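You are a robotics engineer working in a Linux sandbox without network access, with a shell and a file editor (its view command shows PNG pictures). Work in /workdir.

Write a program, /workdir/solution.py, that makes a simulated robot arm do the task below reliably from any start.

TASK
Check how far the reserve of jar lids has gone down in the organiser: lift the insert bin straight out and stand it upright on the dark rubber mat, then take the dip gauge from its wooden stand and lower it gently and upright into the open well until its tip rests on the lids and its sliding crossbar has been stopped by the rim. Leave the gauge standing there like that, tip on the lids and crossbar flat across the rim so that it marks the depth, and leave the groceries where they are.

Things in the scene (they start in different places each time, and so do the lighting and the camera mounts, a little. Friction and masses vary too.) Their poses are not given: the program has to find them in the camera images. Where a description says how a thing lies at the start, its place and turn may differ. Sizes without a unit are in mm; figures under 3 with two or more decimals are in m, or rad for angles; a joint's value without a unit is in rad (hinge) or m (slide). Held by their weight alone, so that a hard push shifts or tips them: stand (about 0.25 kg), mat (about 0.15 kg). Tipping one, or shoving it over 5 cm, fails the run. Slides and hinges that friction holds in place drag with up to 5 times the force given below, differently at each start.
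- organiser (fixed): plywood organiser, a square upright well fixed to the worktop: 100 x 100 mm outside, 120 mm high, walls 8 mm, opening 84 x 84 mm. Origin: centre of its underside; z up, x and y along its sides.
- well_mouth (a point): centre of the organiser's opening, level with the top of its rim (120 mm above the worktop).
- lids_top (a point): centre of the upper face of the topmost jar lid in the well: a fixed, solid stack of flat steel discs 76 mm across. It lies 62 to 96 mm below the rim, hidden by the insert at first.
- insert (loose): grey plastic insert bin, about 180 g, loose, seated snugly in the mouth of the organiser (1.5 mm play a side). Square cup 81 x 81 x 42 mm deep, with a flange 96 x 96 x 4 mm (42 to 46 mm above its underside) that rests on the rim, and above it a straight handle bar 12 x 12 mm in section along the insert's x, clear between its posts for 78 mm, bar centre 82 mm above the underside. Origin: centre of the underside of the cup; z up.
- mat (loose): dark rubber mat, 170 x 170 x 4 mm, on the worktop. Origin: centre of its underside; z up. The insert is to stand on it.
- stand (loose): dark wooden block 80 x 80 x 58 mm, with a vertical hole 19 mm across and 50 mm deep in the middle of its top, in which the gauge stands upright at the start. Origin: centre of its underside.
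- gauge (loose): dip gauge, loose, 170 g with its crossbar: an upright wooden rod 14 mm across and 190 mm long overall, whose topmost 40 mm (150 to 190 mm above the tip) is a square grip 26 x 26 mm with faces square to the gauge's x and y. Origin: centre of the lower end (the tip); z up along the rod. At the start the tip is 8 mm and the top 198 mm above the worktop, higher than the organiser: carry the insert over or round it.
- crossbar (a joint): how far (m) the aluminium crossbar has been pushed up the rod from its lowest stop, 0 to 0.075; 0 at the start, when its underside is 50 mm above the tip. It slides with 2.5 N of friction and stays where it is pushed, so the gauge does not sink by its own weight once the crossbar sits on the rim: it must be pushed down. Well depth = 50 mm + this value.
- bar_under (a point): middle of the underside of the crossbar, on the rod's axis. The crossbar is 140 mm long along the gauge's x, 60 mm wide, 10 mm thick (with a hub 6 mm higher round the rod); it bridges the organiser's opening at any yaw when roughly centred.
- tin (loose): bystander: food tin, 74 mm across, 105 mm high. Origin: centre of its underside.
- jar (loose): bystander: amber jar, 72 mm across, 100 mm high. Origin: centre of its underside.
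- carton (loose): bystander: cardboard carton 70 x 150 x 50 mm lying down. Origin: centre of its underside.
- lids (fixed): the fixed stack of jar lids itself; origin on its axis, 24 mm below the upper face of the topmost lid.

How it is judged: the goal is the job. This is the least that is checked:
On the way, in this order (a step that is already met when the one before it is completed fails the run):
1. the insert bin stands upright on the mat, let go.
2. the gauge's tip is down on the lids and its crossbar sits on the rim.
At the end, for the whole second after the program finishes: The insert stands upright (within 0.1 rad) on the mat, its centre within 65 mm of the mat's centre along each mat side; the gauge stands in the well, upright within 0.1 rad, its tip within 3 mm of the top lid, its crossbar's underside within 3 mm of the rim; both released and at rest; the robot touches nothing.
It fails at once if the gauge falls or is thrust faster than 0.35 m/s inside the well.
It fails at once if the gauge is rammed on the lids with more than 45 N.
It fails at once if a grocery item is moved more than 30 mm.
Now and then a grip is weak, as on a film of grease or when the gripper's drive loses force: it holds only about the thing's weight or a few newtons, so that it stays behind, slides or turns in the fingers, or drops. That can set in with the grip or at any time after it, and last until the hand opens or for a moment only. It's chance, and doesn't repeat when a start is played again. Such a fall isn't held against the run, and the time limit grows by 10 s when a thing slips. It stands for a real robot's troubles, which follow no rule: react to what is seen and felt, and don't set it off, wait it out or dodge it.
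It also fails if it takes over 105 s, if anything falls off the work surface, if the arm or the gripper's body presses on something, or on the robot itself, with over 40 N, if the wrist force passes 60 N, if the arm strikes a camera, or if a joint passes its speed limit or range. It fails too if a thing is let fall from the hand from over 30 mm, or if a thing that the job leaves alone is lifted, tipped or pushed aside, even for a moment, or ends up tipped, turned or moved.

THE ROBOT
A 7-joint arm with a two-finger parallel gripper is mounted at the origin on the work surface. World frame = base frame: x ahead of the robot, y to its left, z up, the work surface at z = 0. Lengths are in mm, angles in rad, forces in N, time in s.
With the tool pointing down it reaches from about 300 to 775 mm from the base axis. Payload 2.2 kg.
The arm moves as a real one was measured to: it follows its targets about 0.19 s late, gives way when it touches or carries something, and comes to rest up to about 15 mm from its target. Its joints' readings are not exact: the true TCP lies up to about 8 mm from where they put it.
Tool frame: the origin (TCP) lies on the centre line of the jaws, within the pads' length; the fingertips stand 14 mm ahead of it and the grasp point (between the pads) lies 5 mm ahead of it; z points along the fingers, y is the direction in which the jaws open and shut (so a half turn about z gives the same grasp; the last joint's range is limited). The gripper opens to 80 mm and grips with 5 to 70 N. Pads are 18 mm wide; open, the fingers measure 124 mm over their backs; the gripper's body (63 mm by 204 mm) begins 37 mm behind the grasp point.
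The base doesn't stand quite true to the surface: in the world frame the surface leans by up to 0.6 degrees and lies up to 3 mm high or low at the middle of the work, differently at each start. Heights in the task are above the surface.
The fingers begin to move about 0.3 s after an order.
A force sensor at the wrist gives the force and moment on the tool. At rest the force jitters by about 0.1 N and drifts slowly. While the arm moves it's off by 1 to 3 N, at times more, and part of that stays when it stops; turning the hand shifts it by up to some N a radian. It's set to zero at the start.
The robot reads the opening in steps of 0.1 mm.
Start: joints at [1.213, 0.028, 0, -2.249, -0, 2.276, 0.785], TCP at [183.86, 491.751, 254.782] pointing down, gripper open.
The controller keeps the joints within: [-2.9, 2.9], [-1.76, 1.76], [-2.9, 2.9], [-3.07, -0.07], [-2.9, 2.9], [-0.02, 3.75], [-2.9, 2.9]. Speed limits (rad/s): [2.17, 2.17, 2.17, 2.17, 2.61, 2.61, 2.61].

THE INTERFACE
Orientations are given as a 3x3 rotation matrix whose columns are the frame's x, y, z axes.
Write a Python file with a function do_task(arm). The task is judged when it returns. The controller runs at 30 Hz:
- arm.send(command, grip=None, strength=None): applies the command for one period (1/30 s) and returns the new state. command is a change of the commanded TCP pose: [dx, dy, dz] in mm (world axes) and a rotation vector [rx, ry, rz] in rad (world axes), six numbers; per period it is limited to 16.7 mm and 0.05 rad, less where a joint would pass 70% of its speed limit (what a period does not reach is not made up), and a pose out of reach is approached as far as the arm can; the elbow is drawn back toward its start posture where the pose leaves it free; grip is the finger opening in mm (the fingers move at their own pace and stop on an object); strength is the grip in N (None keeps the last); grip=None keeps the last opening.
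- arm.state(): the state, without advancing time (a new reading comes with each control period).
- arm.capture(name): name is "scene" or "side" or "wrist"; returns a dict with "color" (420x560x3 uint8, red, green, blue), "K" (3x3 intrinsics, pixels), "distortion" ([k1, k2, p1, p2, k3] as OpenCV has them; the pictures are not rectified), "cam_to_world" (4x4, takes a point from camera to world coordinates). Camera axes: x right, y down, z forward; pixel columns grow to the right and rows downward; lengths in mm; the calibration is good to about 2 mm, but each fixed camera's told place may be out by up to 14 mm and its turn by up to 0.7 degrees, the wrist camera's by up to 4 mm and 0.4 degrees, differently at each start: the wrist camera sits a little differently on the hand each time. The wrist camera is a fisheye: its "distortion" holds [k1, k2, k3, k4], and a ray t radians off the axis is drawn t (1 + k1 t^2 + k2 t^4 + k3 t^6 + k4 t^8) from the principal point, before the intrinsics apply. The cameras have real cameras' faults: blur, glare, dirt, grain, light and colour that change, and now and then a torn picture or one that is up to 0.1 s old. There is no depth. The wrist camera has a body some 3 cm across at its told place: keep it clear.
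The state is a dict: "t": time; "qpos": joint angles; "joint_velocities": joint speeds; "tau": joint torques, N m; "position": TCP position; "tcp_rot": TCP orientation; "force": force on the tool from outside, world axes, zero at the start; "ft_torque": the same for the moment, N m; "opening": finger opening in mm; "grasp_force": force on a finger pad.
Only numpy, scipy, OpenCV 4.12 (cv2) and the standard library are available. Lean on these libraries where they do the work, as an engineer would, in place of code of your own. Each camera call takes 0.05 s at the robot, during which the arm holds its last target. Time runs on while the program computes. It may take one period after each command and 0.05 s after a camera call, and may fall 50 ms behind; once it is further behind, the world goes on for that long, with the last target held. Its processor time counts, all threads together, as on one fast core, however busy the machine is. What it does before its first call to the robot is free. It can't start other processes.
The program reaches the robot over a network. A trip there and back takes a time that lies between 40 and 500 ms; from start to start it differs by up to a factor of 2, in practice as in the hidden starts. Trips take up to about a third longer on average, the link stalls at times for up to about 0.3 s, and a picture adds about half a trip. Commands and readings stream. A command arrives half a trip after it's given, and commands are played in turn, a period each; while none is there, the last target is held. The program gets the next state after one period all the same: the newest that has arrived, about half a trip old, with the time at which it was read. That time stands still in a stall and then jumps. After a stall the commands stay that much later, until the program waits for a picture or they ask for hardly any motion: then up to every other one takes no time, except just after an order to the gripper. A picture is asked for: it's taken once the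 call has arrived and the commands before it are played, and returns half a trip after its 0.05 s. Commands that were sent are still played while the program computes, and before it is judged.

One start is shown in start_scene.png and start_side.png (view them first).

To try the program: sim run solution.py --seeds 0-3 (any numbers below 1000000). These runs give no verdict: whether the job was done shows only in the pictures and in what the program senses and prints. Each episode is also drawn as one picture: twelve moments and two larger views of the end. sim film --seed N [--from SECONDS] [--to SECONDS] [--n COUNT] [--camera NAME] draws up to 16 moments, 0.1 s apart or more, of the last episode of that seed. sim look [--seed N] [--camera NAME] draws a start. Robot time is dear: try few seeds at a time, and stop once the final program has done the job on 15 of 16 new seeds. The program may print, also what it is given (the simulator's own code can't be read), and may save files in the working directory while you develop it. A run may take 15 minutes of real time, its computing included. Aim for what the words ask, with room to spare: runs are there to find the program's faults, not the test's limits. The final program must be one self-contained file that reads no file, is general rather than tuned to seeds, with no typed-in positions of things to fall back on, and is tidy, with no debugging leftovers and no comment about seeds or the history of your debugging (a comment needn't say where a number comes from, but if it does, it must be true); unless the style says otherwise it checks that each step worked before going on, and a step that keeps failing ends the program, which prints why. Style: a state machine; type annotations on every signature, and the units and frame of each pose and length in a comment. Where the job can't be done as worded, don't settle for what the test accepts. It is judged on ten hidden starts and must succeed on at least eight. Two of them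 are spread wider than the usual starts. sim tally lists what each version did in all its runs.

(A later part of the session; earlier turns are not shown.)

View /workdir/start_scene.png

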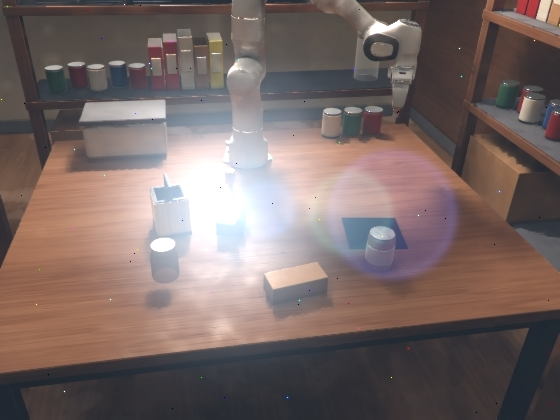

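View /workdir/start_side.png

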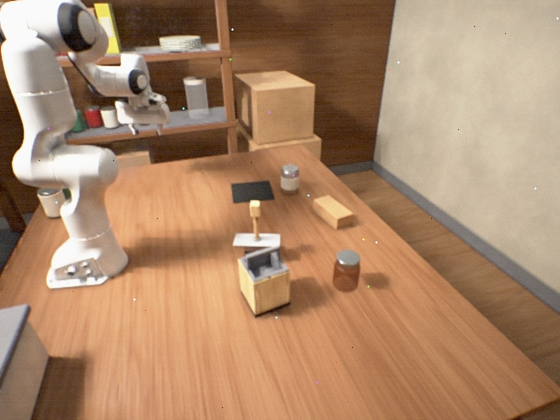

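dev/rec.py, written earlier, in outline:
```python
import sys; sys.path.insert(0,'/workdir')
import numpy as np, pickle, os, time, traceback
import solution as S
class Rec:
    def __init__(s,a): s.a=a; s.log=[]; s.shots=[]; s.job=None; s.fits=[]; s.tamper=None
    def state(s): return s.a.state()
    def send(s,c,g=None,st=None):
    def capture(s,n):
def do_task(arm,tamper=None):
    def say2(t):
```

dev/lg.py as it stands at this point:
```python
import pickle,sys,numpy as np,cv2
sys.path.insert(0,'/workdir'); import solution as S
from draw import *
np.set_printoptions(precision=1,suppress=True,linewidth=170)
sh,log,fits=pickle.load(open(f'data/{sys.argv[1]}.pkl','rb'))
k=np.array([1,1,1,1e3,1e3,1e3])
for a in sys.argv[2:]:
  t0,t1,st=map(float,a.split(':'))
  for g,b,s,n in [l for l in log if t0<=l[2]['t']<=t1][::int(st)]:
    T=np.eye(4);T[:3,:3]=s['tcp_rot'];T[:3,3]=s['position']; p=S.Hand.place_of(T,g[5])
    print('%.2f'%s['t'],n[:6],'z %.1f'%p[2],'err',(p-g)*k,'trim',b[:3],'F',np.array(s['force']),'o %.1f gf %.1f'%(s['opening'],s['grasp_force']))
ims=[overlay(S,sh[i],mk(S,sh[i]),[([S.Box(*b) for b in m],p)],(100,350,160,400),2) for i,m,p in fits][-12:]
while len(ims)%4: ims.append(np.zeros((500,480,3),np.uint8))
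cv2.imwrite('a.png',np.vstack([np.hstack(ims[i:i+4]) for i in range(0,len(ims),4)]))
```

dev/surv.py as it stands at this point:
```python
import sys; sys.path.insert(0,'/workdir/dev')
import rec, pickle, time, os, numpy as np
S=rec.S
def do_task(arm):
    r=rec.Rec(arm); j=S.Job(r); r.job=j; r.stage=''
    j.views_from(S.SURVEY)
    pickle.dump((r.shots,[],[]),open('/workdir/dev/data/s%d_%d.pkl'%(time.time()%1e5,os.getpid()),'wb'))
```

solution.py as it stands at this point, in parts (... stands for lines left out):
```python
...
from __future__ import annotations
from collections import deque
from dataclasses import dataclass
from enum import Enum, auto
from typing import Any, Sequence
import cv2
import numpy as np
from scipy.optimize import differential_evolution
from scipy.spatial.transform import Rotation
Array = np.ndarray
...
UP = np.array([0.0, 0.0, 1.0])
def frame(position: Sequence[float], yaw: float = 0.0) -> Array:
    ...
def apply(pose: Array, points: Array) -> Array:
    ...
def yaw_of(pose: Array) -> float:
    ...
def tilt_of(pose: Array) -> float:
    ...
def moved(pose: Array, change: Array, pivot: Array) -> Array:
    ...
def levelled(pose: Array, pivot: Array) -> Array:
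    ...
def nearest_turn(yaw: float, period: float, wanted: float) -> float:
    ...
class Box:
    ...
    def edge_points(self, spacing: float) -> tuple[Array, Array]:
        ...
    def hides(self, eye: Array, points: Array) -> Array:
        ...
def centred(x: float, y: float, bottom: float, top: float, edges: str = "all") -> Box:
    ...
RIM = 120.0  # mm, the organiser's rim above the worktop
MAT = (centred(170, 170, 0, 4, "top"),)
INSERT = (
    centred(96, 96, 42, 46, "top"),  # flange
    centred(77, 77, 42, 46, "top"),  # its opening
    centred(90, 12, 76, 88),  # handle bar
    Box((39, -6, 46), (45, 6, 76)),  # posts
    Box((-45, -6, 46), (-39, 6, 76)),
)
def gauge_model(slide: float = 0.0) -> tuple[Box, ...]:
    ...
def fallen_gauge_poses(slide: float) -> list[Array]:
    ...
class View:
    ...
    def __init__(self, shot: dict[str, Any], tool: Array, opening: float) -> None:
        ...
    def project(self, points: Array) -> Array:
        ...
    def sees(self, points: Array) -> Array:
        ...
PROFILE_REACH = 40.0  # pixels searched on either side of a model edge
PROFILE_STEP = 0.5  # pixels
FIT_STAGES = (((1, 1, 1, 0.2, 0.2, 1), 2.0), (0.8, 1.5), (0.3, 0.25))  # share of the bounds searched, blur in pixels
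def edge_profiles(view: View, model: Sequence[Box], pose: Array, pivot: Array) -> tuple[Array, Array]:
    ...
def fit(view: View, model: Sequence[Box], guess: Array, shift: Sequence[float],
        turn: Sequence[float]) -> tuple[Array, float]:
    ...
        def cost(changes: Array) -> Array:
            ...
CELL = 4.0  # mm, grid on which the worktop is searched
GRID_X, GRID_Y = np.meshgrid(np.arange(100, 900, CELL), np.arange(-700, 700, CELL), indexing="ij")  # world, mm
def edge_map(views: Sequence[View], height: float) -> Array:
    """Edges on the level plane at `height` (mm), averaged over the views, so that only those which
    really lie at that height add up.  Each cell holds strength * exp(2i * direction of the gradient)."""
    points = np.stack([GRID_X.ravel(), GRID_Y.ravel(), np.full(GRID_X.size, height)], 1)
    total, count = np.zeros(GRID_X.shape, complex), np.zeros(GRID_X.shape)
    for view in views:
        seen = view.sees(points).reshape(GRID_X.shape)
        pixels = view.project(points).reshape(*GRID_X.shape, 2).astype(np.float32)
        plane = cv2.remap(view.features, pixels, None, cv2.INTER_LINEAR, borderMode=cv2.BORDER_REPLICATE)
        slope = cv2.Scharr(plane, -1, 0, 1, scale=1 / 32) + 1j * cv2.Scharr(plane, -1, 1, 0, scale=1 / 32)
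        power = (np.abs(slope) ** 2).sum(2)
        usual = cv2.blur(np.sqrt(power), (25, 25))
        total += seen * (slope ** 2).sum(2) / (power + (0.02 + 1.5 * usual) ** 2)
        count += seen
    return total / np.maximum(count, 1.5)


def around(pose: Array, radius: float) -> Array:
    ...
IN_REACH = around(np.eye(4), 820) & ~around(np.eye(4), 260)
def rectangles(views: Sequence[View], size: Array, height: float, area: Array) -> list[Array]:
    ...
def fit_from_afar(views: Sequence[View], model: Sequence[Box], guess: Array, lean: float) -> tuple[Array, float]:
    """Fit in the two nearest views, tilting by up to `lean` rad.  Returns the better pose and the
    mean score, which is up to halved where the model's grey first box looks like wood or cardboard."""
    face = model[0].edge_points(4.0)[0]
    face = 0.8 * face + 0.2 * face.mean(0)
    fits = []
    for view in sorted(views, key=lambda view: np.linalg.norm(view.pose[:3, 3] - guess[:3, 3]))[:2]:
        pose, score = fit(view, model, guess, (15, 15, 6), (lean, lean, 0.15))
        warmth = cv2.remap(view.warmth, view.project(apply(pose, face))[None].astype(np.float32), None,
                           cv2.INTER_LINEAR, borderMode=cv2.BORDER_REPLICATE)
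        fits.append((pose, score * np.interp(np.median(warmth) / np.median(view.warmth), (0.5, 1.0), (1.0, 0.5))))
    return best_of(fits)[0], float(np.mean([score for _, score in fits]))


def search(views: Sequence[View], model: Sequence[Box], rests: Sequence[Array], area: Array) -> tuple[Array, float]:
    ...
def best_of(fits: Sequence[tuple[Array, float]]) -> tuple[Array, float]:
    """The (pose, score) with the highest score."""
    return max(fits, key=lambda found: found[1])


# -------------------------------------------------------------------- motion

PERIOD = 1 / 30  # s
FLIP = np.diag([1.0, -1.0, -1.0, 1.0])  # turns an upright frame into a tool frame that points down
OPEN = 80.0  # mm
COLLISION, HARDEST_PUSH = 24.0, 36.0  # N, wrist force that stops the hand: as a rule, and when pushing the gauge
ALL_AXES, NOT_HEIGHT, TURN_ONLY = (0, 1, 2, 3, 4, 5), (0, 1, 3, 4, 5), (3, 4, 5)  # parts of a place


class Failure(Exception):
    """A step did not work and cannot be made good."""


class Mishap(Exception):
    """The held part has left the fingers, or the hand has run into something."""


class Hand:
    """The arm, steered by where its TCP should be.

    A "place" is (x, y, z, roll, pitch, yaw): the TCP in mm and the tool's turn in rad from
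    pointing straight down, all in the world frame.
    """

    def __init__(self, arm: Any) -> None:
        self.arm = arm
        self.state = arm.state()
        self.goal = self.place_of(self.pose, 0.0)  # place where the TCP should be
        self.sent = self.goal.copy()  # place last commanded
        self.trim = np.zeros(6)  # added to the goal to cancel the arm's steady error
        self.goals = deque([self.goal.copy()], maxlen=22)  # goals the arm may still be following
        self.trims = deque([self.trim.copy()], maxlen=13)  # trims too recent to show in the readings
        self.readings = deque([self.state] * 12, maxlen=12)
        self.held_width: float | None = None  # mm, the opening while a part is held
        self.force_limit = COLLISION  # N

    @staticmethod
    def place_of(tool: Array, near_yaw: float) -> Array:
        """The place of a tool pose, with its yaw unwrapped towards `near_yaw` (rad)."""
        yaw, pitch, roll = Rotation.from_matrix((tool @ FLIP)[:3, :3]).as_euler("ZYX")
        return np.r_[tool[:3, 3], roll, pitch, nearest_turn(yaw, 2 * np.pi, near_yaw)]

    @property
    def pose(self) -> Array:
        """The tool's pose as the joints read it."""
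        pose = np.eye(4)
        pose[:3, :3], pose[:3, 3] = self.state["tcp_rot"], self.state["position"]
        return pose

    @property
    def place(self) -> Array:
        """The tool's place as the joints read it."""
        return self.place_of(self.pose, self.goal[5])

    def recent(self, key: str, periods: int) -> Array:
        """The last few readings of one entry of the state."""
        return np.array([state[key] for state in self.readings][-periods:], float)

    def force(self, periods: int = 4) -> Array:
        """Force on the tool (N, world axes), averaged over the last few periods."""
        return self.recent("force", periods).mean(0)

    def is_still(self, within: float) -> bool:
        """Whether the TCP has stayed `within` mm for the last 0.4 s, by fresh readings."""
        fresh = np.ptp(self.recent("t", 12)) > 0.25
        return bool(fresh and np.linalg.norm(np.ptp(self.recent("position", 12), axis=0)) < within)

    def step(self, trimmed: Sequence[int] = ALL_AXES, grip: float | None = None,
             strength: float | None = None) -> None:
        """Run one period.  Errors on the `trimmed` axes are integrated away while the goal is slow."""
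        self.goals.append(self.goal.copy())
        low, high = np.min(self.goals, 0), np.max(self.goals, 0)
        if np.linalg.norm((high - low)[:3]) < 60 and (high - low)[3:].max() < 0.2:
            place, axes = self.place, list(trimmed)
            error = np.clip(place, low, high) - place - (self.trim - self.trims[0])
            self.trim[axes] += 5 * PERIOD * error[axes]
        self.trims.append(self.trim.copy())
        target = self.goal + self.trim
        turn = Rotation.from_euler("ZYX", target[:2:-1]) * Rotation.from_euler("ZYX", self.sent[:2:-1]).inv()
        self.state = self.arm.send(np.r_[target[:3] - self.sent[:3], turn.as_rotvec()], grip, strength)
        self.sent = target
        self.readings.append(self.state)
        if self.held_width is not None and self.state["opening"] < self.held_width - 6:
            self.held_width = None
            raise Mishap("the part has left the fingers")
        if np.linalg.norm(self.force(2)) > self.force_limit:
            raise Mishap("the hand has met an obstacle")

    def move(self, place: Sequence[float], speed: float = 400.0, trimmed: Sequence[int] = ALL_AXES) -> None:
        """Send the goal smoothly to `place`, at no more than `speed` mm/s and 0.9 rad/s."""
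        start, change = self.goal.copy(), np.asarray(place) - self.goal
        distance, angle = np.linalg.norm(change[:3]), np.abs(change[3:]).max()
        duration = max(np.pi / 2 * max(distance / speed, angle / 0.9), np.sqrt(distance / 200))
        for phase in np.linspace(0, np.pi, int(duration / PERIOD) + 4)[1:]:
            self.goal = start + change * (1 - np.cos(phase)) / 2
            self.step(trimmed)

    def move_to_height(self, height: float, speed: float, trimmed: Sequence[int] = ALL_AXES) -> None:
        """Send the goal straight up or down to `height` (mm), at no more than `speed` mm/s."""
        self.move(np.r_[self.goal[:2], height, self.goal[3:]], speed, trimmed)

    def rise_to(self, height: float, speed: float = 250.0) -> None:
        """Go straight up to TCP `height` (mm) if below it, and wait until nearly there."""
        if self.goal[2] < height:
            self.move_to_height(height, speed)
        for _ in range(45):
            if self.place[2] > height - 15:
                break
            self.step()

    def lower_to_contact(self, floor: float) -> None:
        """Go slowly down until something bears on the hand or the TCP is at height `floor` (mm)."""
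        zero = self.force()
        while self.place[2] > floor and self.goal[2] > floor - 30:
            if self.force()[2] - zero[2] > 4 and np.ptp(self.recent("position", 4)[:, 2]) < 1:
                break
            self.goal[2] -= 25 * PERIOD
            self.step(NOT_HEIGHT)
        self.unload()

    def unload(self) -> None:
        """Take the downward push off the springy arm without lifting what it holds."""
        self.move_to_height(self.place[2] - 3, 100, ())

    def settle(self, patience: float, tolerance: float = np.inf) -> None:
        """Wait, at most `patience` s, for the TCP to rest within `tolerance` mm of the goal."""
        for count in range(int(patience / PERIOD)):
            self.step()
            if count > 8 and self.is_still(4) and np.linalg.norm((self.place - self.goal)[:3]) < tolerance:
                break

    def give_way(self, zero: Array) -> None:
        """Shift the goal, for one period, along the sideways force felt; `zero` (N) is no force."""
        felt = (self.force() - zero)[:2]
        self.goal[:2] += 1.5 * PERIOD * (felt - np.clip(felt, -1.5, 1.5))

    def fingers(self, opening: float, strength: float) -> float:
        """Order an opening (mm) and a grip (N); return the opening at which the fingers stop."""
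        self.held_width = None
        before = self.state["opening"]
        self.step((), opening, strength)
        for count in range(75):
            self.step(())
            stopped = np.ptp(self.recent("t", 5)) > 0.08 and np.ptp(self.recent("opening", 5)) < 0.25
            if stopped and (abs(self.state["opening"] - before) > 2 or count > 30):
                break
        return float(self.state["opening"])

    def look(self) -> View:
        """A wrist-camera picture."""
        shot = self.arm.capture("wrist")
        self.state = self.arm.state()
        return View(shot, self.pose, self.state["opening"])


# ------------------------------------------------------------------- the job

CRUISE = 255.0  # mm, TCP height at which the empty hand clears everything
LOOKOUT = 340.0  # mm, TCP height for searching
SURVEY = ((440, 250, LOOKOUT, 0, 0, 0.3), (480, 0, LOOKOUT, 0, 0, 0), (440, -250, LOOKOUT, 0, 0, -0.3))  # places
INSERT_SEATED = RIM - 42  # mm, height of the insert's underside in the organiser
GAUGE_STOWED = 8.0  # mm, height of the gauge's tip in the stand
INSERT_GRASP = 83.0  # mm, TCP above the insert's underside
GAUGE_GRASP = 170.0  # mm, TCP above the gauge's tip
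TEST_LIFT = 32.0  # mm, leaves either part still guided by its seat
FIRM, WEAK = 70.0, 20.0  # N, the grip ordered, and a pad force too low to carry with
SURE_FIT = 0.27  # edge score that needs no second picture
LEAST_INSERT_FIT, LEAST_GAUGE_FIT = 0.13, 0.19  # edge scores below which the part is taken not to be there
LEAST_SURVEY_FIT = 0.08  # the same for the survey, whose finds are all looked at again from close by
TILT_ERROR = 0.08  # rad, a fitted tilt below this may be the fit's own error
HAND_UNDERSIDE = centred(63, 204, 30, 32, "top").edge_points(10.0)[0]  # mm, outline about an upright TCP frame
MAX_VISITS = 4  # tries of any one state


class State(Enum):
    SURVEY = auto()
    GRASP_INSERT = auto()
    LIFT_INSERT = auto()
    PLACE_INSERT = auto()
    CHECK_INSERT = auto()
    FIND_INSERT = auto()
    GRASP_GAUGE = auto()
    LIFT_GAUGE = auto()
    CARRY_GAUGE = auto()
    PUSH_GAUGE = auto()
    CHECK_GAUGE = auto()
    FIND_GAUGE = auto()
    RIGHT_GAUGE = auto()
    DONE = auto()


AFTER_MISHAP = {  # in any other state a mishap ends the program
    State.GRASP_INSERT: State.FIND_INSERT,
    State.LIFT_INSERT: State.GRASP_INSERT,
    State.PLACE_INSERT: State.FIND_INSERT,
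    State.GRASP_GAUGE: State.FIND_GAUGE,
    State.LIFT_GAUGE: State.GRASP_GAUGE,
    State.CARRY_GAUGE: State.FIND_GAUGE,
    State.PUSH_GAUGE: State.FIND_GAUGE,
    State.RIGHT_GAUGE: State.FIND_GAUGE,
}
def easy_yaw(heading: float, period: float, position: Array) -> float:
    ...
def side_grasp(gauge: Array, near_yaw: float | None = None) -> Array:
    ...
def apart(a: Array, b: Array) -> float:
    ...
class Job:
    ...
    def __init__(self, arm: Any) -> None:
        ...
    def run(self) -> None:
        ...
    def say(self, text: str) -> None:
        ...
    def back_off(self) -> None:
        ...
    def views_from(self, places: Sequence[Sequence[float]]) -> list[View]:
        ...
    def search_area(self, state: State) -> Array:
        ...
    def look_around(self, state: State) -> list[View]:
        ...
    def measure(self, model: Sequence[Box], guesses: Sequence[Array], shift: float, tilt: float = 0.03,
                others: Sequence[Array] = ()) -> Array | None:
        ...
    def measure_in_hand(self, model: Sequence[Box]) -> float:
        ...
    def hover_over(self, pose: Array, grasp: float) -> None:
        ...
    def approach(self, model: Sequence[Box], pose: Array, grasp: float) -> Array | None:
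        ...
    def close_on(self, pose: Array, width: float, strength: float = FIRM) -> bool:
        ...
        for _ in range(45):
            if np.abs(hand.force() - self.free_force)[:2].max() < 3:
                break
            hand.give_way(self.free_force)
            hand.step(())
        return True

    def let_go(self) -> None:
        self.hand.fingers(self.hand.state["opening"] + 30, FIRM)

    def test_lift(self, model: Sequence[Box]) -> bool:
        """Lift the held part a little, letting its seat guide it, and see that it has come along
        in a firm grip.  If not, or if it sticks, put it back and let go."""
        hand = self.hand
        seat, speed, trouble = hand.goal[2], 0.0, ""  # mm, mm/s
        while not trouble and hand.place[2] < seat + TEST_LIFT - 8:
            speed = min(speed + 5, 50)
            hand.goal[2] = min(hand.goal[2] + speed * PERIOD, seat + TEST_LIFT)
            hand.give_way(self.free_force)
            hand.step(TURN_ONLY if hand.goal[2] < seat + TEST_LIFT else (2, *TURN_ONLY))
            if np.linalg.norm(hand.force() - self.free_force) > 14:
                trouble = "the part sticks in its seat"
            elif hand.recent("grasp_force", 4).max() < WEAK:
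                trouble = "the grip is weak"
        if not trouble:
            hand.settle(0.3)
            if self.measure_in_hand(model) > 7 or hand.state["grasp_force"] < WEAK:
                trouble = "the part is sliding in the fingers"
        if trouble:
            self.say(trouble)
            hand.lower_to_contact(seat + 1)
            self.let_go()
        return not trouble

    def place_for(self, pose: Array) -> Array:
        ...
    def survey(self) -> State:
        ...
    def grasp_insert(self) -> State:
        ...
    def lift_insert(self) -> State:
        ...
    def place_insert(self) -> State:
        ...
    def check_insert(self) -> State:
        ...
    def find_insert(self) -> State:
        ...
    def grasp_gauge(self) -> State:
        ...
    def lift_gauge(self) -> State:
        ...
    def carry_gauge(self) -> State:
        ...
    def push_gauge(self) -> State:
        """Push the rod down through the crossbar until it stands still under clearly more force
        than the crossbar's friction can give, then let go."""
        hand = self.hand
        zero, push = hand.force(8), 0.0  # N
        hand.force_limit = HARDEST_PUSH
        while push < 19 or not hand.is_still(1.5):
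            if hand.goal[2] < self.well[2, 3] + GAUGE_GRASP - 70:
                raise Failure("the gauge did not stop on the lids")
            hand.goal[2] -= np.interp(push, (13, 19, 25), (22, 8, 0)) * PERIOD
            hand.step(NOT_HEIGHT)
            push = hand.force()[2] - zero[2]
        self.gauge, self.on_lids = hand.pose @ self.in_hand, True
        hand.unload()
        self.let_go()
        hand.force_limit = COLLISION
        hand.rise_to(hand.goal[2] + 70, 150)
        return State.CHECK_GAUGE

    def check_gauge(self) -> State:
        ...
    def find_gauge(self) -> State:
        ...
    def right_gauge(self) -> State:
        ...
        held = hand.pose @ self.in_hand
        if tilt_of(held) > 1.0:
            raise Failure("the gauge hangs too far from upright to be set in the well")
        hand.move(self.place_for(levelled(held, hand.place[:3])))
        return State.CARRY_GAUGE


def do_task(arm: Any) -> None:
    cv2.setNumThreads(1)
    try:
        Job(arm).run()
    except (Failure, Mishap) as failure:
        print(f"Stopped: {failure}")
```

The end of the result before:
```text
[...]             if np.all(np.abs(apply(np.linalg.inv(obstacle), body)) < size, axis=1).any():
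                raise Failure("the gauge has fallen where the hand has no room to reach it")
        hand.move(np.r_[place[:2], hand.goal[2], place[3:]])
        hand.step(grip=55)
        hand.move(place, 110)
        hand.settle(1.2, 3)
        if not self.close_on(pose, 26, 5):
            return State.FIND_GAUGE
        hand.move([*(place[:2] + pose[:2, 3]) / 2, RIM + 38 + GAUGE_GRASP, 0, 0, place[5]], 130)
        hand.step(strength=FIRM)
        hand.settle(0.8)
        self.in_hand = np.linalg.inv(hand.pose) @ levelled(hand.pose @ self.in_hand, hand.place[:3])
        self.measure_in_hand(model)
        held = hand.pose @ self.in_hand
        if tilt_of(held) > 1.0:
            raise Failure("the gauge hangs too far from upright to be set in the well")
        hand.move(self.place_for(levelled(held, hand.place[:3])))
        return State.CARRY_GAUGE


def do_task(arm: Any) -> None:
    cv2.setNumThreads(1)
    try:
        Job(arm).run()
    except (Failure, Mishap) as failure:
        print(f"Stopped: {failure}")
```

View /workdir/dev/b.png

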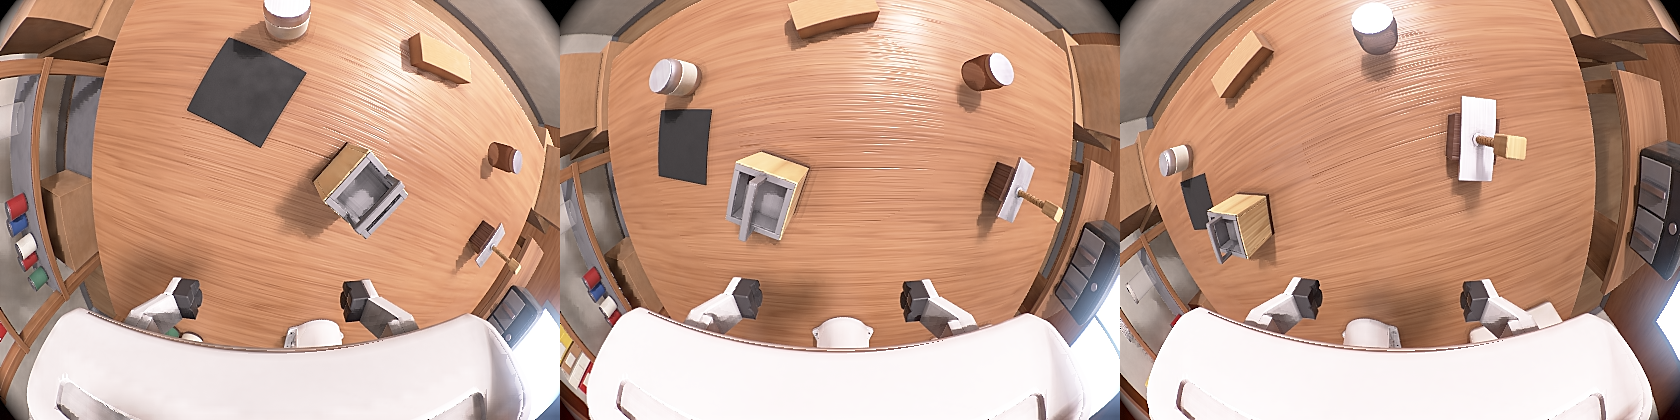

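```bash
cd /workdir; python3 - <<'EOF'
s=open('solution.py').read()
def rep(a,b,n=1):
    global s
    assert s.count(a)==n,(a,s.count(a)); s=s.replace(a,b)
rep('''averaged over the views, so that only those which
    really lie at that height add up.  Each cell holds strength * exp(2i * direction of the gradient)."""''','''averaged over the views with the steepest
    counting most.  Each cell holds strength * exp(2i * direction of the gradient)."""''')
rep("total, count = np.zeros(GRID_X.shape, complex)","total, weights = np.zeros(GRID_X.shape, complex)")
rep('''        seen = view.sees(points).reshape(GRID_X.shape)
''','''        rays = view.pose[:3, 3] - points
        weight = (view.sees(points) * (rays[:, 2] / np.linalg.norm(rays, axis=1)) ** 4).reshape(GRID_X.shape)
''')
rep("total += seen *","total += weight *"); rep("        count += seen\n    return total / np.maximum(count, 1.5)","        weights += weight\n    return total / (weights + 0.2)")
rep("guess, (15, 15, 6)","guess, (18, 18, 6)")
rep('''            if self.measure_in_hand(model) > 7 or hand.state["grasp_force"] < WEAK:
                trouble = "the part is sliding in the fingers"''','''            if self.measure_in_hand(model) > 7:
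                trouble = "the part is sliding in the fingers"
            elif hand.state["grasp_force"] < WEAK:
                trouble = "the grip is weak"''')
rep('''    def let_go(self) -> None:
''','''    def let_go(self) -> None:
        """Open the fingers 15 mm a side, which still fits inside the insert's cup."""
''')
rep('''def do_task(arm: Any) -> None:
''','''def do_task(arm: Any) -> None:
    """Do the job, or print why it had to stop."""
''')
open('solution.py','w').write(s)
EOF
cd dev; export OPENBLAS_NUM_THREADS=1; python3 bench.py solution 0;  python3 bench.py solution 1; sed -n 305,335p ../solution.py; cd ..; cat > dev/fault_c.py <<'EOF'
import sys; sys.path.insert(0,'/workdir/dev')
import rec
def do_task(arm):
    st={'w':0}
    def tamper(r,g,s):
        if r.stage=='PUSH_GAUGE' and not st['w']:
            st['w']=1; return g,5
        return g,s
    rec.do_task(arm,tamper)
EOF
sim run dev/fault_c.py --seeds 26,23,4| grep -v printed:
```

```text
['solution', '0'] 44 wrong [0 0 0] []
  true min 0.43 med 0.49  false max 0.22  min ratio 2.12 rank [44]
  true min 0.20 med 0.24  false max 0.12  min ratio 2.10 rank [44]
  true min 0.29 med 0.37  false max 0.21  min ratio 1.80 rank [44]
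['solution', '1'] 44 wrong [0 0 0] []
  true min 0.34 med 0.39  false max 0.17  min ratio 2.31 rank [44]
  true min 0.10 med 0.16  false max 0.09  min ratio 1.66 rank [44]
  true min 0.20 med 0.29  false max 0.14  min ratio 1.70 rank [44]
    fits = []
    for rest in rests:
        grey = apply(rest, model[0].edge_points(4.0)[0])
        size, centre = np.maximum(np.ptp(grey[:, :2], axis=0), 24), grey.mean(0)
        lean, circle = (0.0, np.pi) if tilt_of(rest) < 0.01 else (0.15, 2 * np.pi)
        for spot in rectangles(views, size, centre[2], area):
            for turn in np.arange(0, circle, np.pi / 2 if np.ptp(size) < 20 else np.pi):
                guess = spot @ frame((0, 0, 0), turn) @ frame((*-centre[:2], 0)) @ rest
                fits.append(fit_from_afar(views, model, guess, lean))
    return best_of(fits)


def best_of(fits: Sequence[tuple[Array, float]]) -> tuple[Array, float]:
    """The (pose, score) with the highest score."""
    return max(fits, key=lambda found: found[1])


# -------------------------------------------------------------------- motion

PERIOD = 1 / 30  # s
FLIP = np.diag([1.0, -1.0, -1.0, 1.0])  # turns an upright frame into a tool frame that points down
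OPEN = 80.0  # mm
COLLISION, HARDEST_PUSH = 24.0, 36.0  # N, wrist force that stops the hand: as a rule, and when pushing the gauge
ALL_AXES, NOT_HEIGHT, TURN_ONLY = (0, 1, 2, 3, 4, 5), (0, 1, 3, 4, 5), (3, 4, 5)  # parts of a place


class Failure(Exception):
    """A step did not work and cannot be made good."""


class Mishap(Exception):
seed 26: ran (70.37 s, 4.24 s of it while the program computed)
  peaks (forces smoothed over 0.04 s; joint_speed as a share of its limit): {'wrist_N': 20.34, 'joint_speed': 0.34}
      0.0 s  SURVEY
      7.2 s  GRASP_INSERT
     17.2 s  LIFT_INSERT
     20.6 s  the part has left the fingers
     21.1 s  GRASP_INSERT
     28.2 s  LIFT_INSERT
     32.5 s  PLACE_INSERT
     41.0 s  CHECK_INSERT
     43.7 s  the insert stands -2, -2 mm from the middle of the mat
     43.7 s  GRASP_GAUGE
     51.7 s  LIFT_GAUGE
     55.8 s  CARRY_GAUGE
     60.1 s  PUSH_GAUGE
     67.2 s  CHECK_GAUGE
     68.0 s  the gauge reads 77 mm, 4 mm off centre, tilt 0.03 rad, crossbar -3 mm above the rim
    saved r24339_4162
seed 23: ran (56.2 s, 3.42 s of it while the program computed)
  peaks (forces smoothed over 0.04 s; joint_speed as a share of its limit): {'wrist_N': 19.51, 'joint_speed': 0.3}
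      0.0 s  SURVEY
      6.6 s  GRASP_INSERT
     15.1 s  LIFT_INSERT
     18.1 s  PLACE_INSERT
     26.0 s  CHECK_INSERT
     28.1 s  the insert stands 4, 2 mm from the middle of the mat
     28.1 s  GRASP_GAUGE
     37.0 s  LIFT_GAUGE
     40.6 s  CARRY_GAUGE
     45.8 s  PUSH_GAUGE
     53.1 s  CHECK_GAUGE
     53.9 s  the gauge reads 89 mm, 5 mm off centre, tilt 0.05 rad, crossbar 1 mm above the rim
    saved r24309_4163
seed 4: ran (59.07 s, 4.64 s of it while the program computed)
  peaks (forces smoothed over 0.04 s; joint_speed as a share of its limit): {'wrist_N': 19.21, 'joint_speed': 0.3}
      0.0 s  SURVEY
      6.9 s  GRASP_INSERT
     17.3 s  LIFT_INSERT
     20.5 s  PLACE_INSERT
     28.5 s  CHECK_INSERT
     30.7 s  the insert stands 0, 4 mm from the middle of the mat
     30.7 s  GRASP_GAUGE
     40.3 s  LIFT_GAUGE
     44.1 s  CARRY_GAUGE
     48.5 s  PUSH_GAUGE
     55.9 s  CHECK_GAUGE
     56.7 s  the gauge reads 89 mm, 10 mm off centre, tilt 0.05 rad, crossbar -0 mm above the rim
    saved r24309_4165
seed 4 drawn, picture: /workdir/pics/film_56_4.png
seed 23 drawn, picture: /workdir/pics/film_56_23.png
seed 26 drawn, picture: /workdir/pics/film_56_26.png
3 run
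```

```bash
cd /workdir/dev; python3 lg.py r24339_4162 19.4:21.5:4; echo; python3 lg.py r24309_4165 48:55:8
```

View /workdir/pics/film_56_4.png

```text
19.40 LIFT_I z 194.1 err [ 0.9  0.6 -1.7 -3.3 -0.2  1.2] trim [ 3.6  0.7 14.4] F [-1.5 -0.4 -2.5] o 11.4 gf 70.0
20.06 LIFT_I z 196.9 err [ 0.8  0.2 -0.4 -3.1 -1.5  0.5] trim [ 3.5  0.8 13.5] F [-1.7 -0.3 -2.8] o 11.4 gf 70.0
20.19 LIFT_I z 196.9 err [ 0.8  0.2 -7.3 -3.1 -1.5  0.5] trim [ 3.4  0.8 13.7] F [-1.4 -0.3 -2.6] o 11.4 gf 70.0
20.32 LIFT_I z 196.9 err [  0.8   0.2 -18.9  -3.1  -1.5   0.6] trim [ 3.2  0.7 14.1] F [-1.6 -0.2 -2.9] o 11.4 gf 70.0
20.45 LIFT_I z 197.8 err [  1.    0.2 -33.4  -3.1  -1.3   0.3] trim [ 3.   0.6 14. ] F [-0.5  0.1 -3. ] o 11.6 gf 39.3
20.58 LIFT_I z 204.7 err [  3.5   0.6 -44.3  -2.4  -5.7  -1. ] trim [ 2.2  0.5 13.8] F [ 0.   0.2 -1.2] o 7.0 gf 0.0
20.72 LIFT_I z 218.7 err [  5.5   1.  -31.8  -2.5  -9.2  -2.2] trim [ 1.8  0.5 13.8] F [ 0.3  0.5 -0.4] o 0.5 gf 0.0
20.86 LIFT_I z 236.9 err [  4.4   0.9  -1.7  -3.1 -11.   -2.4] trim [ 1.8  0.5 13.8] F [ 0.9 -0.5 -0.7] o 0.4 gf 0.0
20.98 LIFT_I z 253.0 err [  2.3   0.5  26.2  -3.7 -12.6  -2.1] trim [ 1.8  0.5 13.8] F [ 0.1 -0.3  0.5] o 0.4 gf 0.0
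21.12 LIFT_I z 260.5 err [  1.6   0.5  37.1  -2.6 -19.9  -1.8] trim [ 1.8  0.5 13.8] F [0.2 0.2 1. ] o 0.4 gf 0.0
21.26 GRASP_ z 255.1 err [-0.2 -0.6 28.4 -4.5 -8.6 -2.4] trim [ 1.3  0.4 11.1] F [-0.   0.2 -0.4] o 0.4 gf 0.0
21.39 GRASP_ z 245.0 err [-0.7 -1.2 15.  -5.8  1.1 -3.4] trim [ 1.5  0.5 12.3] F [-0.5  0.5 -0.2] o 0.4 gf 0.0

48.00 CARRY_ z 270.8 err [ 1.1 -0.4 14.4 -2.5 10.6 -0.5] trim [ 2.2 -2.4  7.1] F [ 0.2 -0.2 -2.1] o 25.6 gf 69.8
48.27 CARRY_ z 258.9 err [ 0.3 -0.5  2.5 -3.9  8.  -0.6] trim [ 2.1 -2.4  7. ] F [-0.2  0.4 -2. ] o 25.6 gf 69.8
48.53 PUSH_G z 258.9 err [ 1.3 -0.7  3.2 -4.5  1.8 -0.4] trim [ 1.5 -2.   7. ] F [ 0.5  0.4 -1.6] o 25.6 gf 69.8
48.80 PUSH_G z 258.3 err [ 1.5 -0.8  8.5 -6.  -0.3 -0.3] trim [ 0.8 -1.7  7. ] F [ 0.3  0.7 -1.5] o 26.0 gf 5.0
49.07 PUSH_G z 254.0 err [ 0.2 -0.7 10.1 -7.2 -2.  -0.1] trim [ 0.6 -1.3  7. ] F [ 0.4  0.5 -1.7] o 26.0 gf 5.0
49.34 PUSH_G z 249.1 err [-1.5 -0.7 11.  -8.3 -2.8  0. ] trim [ 1.3 -1.   7. ] F [ 0.2  0.5 -1.7] o 26.0 gf 5.0
49.60 PUSH_G z 245.9 err [-1.4 -0.7 13.7 -8.5 -5.1  0.2] trim [ 2.1 -0.8  7. ] F [0.1 0.5 0.3] o 26.0 gf 5.0
49.87 PUSH_G z 245.4 err [-0.7 -0.5 19.1 -8.2 -8.7  0.8] trim [ 2.3 -0.5  7. ] F [-1.   0.8  3.9] o 26.0 gf 5.0
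50.13 PUSH_G z 244.6 err [-0.6 -0.3 24.2 -7.2 -9.1 -0.2] trim [ 2.6 -0.4  7. ] F [-1.3  0.6  4.6] o 26.0 gf 5.0
50.40 PUSH_G z 239.3 err [-0.1 -0.4 24.7 -4.  -6.6 -3.6] trim [ 2.7 -0.2  7. ] F [-1.2  0.7  4. ] o 26.1 gf 5.0
50.67 PUSH_G z 232.9 err [ 0.3 -0.4 24.2 -2.5 -3.3 -5.7] trim [ 2.6 -0.   7. ] F [-0.7  0.3  4.5] o 26.1 gf 5.0
50.93 PUSH_G z 227.1 err [ 0.3 -0.4 24.3 -1.7 -1.9 -5.7] trim [2.4 0.1 7. ] F [-0.9  0.5  4.8] o 26.1 gf 5.0
51.20 PUSH_G z 221.3 err [ 0.3 -0.3 24.3 -0.4 -0.9 -4.3] trim [2.3 0.3 7. ] F [-0.8  0.6  4.7] o 26.1 gf 5.0
51.47 PUSH_G z 215.4 err [ 0.3 -0.3 24.3  0.1 -0.3 -3.1] trim [2.2 0.4 7. ] F [-0.9  0.8  4.8] o 26.1 gf 5.0
51.74 PUSH_G z 211.3 err [ 0.5 -0.2 26.1  1.2 -1.1 -2. ] trim [2.  0.5 7. ] F [-1.6  0.4  7.3] o 26.2 gf 5.0
52.00 PUSH_G z 211.1 err [ 0.7 -0.2 31.7  2.  -2.7 -1.1] trim [1.7 0.6 7. ] F [-2.2  0.5 10.1] o 26.2 gf 5.0
52.27 PUSH_G z 207.8 err [ 1.3 -0.5 34.3  3.1 -8.2 -0.6] trim [1.2 0.8 7. ] F [-0.9  0.1  9.9] o 26.2 gf 5.0
52.54 PUSH_G z 201.3 err [ 1.9 -0.7 33.7  2.8 -7.7 -0.2] trim [0.2 1.1 7. ] F [-0.4 -0.3  9.5] o 26.1 gf 5.0
52.80 PUSH_G z 199.5 err [ 2.1 -0.8 37.3  2.4 -7.6 -0. ] trim [-0.7  1.5  7. ] F [-1.4 -0.3 13.7] o 26.1 gf 5.0
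53.07 PUSH_G z 199.5 err [ 2.1 -0.7 41.2  2.  -7.7  0. ] trim [-1.6  1.8  7. ] F [-1.7 -0.3 16.2] o 26.1 gf 5.0
53.33 PUSH_G z 199.4 err [ 2.  -0.7 42.1  1.9 -7.8 -0.1] trim [-2.3  2.   7. ] F [-2.  -0.4 18.1] o 26.1 gf 5.0
53.60 PUSH_G z 199.3 err [ 2.  -0.7 24.5  1.8 -7.9 -0.2] trim [-2.3  2.   7. ] F [-2.1 -0.3 19. ] o 26.1 gf 5.0
53.87 PUSH_G z 199.7 err [ 2.1 -0.7  5.3  1.9 -8.4 -0.2] trim [-2.3  2.   7. ] F [-0.7 -0.5 10.1] o 26.1 gf 5.0
54.13 PUSH_G z 199.9 err [ 2.1 -0.5  3.5  1.7 -8.3  0.2] trim [-2.3  2.   7. ] F [ 0.4 -0.6  2.4] o 25.4 gf 70.0
54.41 PUSH_G z 199.9 err [ 2.  -0.4  3.5  1.4 -8.2  0.9] trim [-2.3  2.   7. ] F [ 0.4 -0.6  2. ] o 25.4 gf 70.0
54.67 PUSH_G z 200.0 err [ 1.9  0.2  3.6  2.4 -6.9  1. ] trim [-2.3  2.   7. ] F [ 0.5 -0.1  1.8] o 47.0 gf 0.0
54.93 PUSH_G z 200.0 err [ 1.9  0.3  3.6  2.5 -6.8  1.1] trim [-2.3  2.   7. ] F [0.4 0.  2. ] o 56.0 gf 0.0
```

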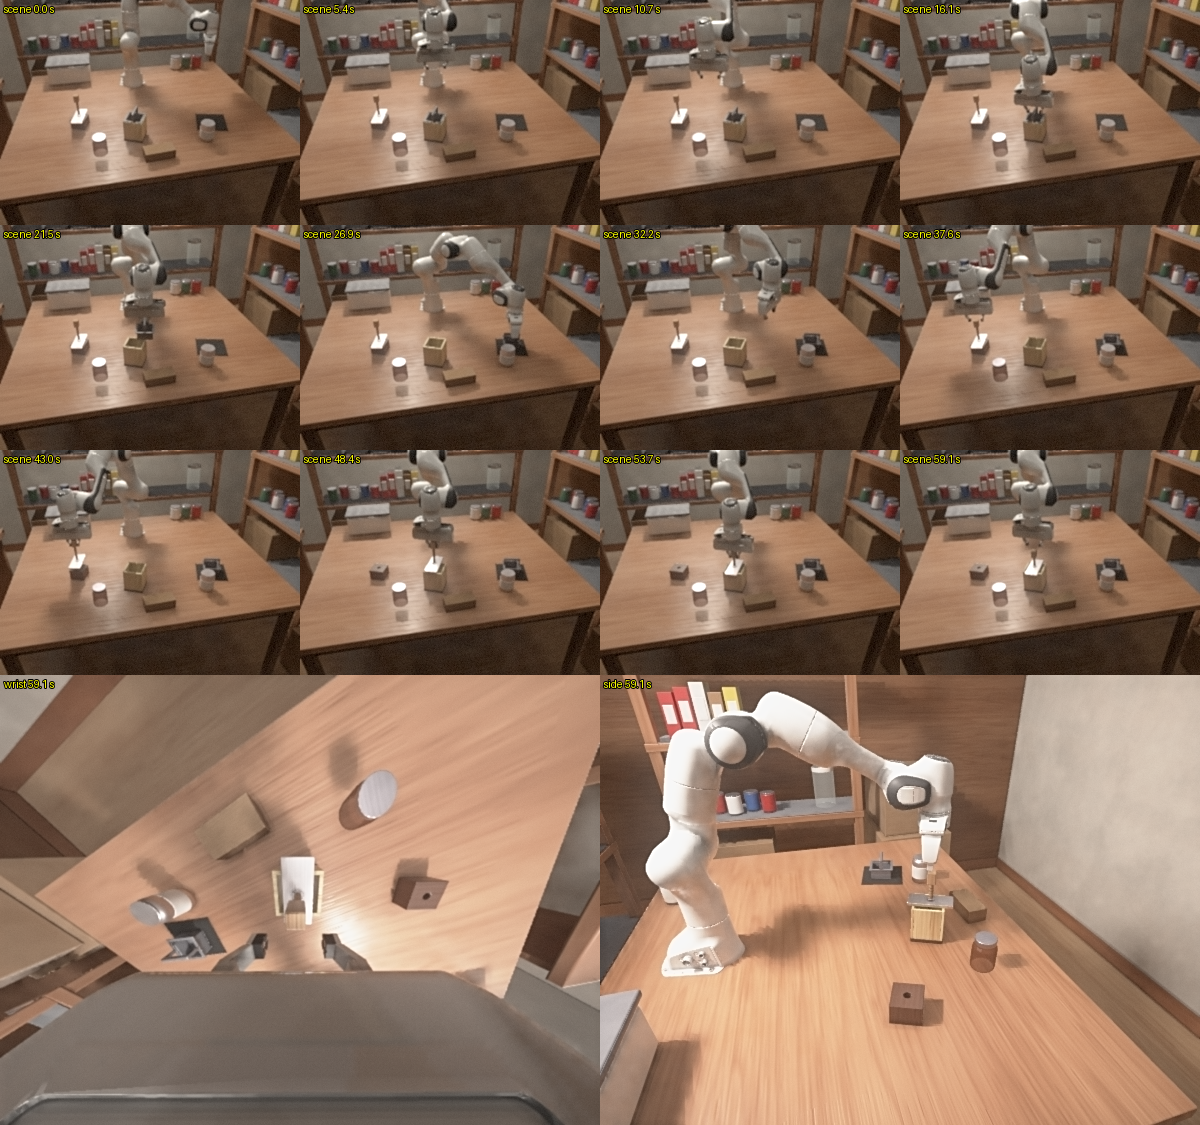

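```bash
cd /workdir; python3 - <<'EOF'
s=open('solution.py').read()
def rep(a,b,n=1):
    global s
    assert s.count(a)==n,(a,s.count(a)); s=s.replace(a,b)
rep("self.move_to_height(self.place[2] - 3, 100, ())","self.move_to_height(self.place[2] - self.trim[2], 100, ())")
rep("hand.rise_to(hand.goal[2] + 70, 150)","hand.rise_to(hand.place[2] + 70, 150)")
rep("self.goal[2] > floor - 30","self.goal[2] > floor - 45")
rep("INSERT_GRASP = 83.0","INSERT_GRASP = 81.0")
rep("self.well[2, 3] + GAUGE_GRASP - 70","self.well[2, 3] + GAUGE_GRASP - 80")
open('solution.py','w').write(s)
EOF
sim run solution.py --seeds 200-207 | grep -v "printed:" | grep -Ev "s  (SURVEY|LIFT_|PLACE_|CHECK_|CARRY_|PUSH_)"
```

```text
seed 200: ran (61.42 s, 4.61 s of it while the program computed)
  peaks (forces smoothed over 0.04 s; joint_speed as a share of its limit): {'wrist_N': 24.03, 'joint_speed': 0.3}
      7.1 s  GRASP_INSERT
     31.4 s  the insert stands -14, -1 mm from the middle of the mat
     31.4 s  GRASP_GAUGE
     58.4 s  the gauge reads 92 mm, 7 mm off centre, tilt 0.04 rad, crossbar -3 mm above the rim
seed 201: ran (58.96 s, 3.92 s of it while the program computed)
  peaks (forces smoothed over 0.04 s; joint_speed as a share of its limit): {'wrist_N': 21.57, 'joint_speed': 0.29}
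      7.2 s  GRASP_INSERT
     32.8 s  the insert stands 6, -3 mm from the middle of the mat
     32.8 s  GRASP_GAUGE
     56.4 s  the gauge reads 95 mm, 12 mm off centre, tilt 0.04 rad, crossbar -1 mm above the rim
seed 202: ran (58.31 s, 3.81 s of it while the program computed)
  peaks (forces smoothed over 0.04 s; joint_speed as a share of its limit): {'wrist_N': 21.04, 'joint_speed': 0.35}
      7.2 s  GRASP_INSERT
     32.4 s  the insert stands 10, -2 mm from the middle of the mat
     32.4 s  GRASP_GAUGE
     55.6 s  the gauge reads 83 mm, 10 mm off centre, tilt 0.04 rad, crossbar -1 mm above the rim
seed 203: ran (59.18 s, 3.79 s of it while the program computed)
  peaks (forces smoothed over 0.04 s; joint_speed as a share of its limit): {'wrist_N': 21.07, 'joint_speed': 0.3}
      7.1 s  GRASP_INSERT
     32.0 s  the insert stands 8, -0 mm from the middle of the mat
     32.0 s  GRASP_GAUGE
     56.5 s  the gauge reads 83 mm, 8 mm off centre, tilt 0.03 rad, crossbar -2 mm above the rim
seed 204: ran (59.0 s, 6.08 s of it while the program computed)
  peaks (forces smoothed over 0.04 s; joint_speed as a share of its limit): {'wrist_N': 22.23, 'joint_speed': 0.31}
      6.8 s  GRASP_INSERT
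     29.9 s  the insert stands -3, 3 mm from the middle of the mat
     29.9 s  GRASP_GAUGE
     55.4 s  the gauge reads 80 mm, 6 mm off centre, tilt 0.02 rad, crossbar -3 mm above the rim
seed 205: ran (51.54 s, 5.08 s of it while the program computed)
  peaks (forces smoothed over 0.04 s; joint_speed as a share of its limit): {'wrist_N': 19.98, 'joint_speed': 0.23}
      6.8 s  GRASP_INSERT
     27.0 s  the insert stands -0, 6 mm from the middle of the mat
     27.0 s  GRASP_GAUGE
     48.8 s  the gauge reads 68 mm, 9 mm off centre, tilt 0.04 rad, crossbar -0 mm above the rim
seed 206: ran (56.99 s, 5.09 s of it while the program computed)
  peaks (forces smoothed over 0.04 s; joint_speed as a share of its limit): {'wrist_N': 20.55, 'joint_speed': 0.45}
      7.1 s  GRASP_INSERT
     31.1 s  the insert stands -6, 1 mm from the middle of the mat
     31.1 s  GRASP_GAUGE
     54.4 s  the gauge reads 80 mm, 12 mm off centre, tilt 0.05 rad, crossbar -1 mm above the rim
seed 207: ran (60.84 s, 5.55 s of it while the program computed)
  peaks (forces smoothed over 0.04 s; joint_speed as a share of its limit): {'wrist_N': 20.29, 'joint_speed': 0.38}
      7.2 s  GRASP_INSERT
     32.6 s  the insert stands -4, 8 mm from the middle of the mat
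     32.6 s  GRASP_GAUGE
     58.1 s  the gauge reads 89 mm, 8 mm off centre, tilt 0.03 rad, crossbar -1 mm above the rim
seed 200 drawn, picture: /workdir/pics/film_64_200.png
seed 201 drawn, picture: /workdir/pics/film_64_201.png
seed 202 drawn, picture: /workdir/pics/film_64_202.png
seed 203 drawn, picture: /workdir/pics/film_64_203.png
seed 204 drawn, picture: /workdir/pics/film_64_204.png
seed 205 drawn, picture: /workdir/pics/film_64_205.png
seed 206 drawn, picture: /workdir/pics/film_64_206.png
seed 207 drawn, picture: /workdir/pics/film_64_207.png
8 run
```

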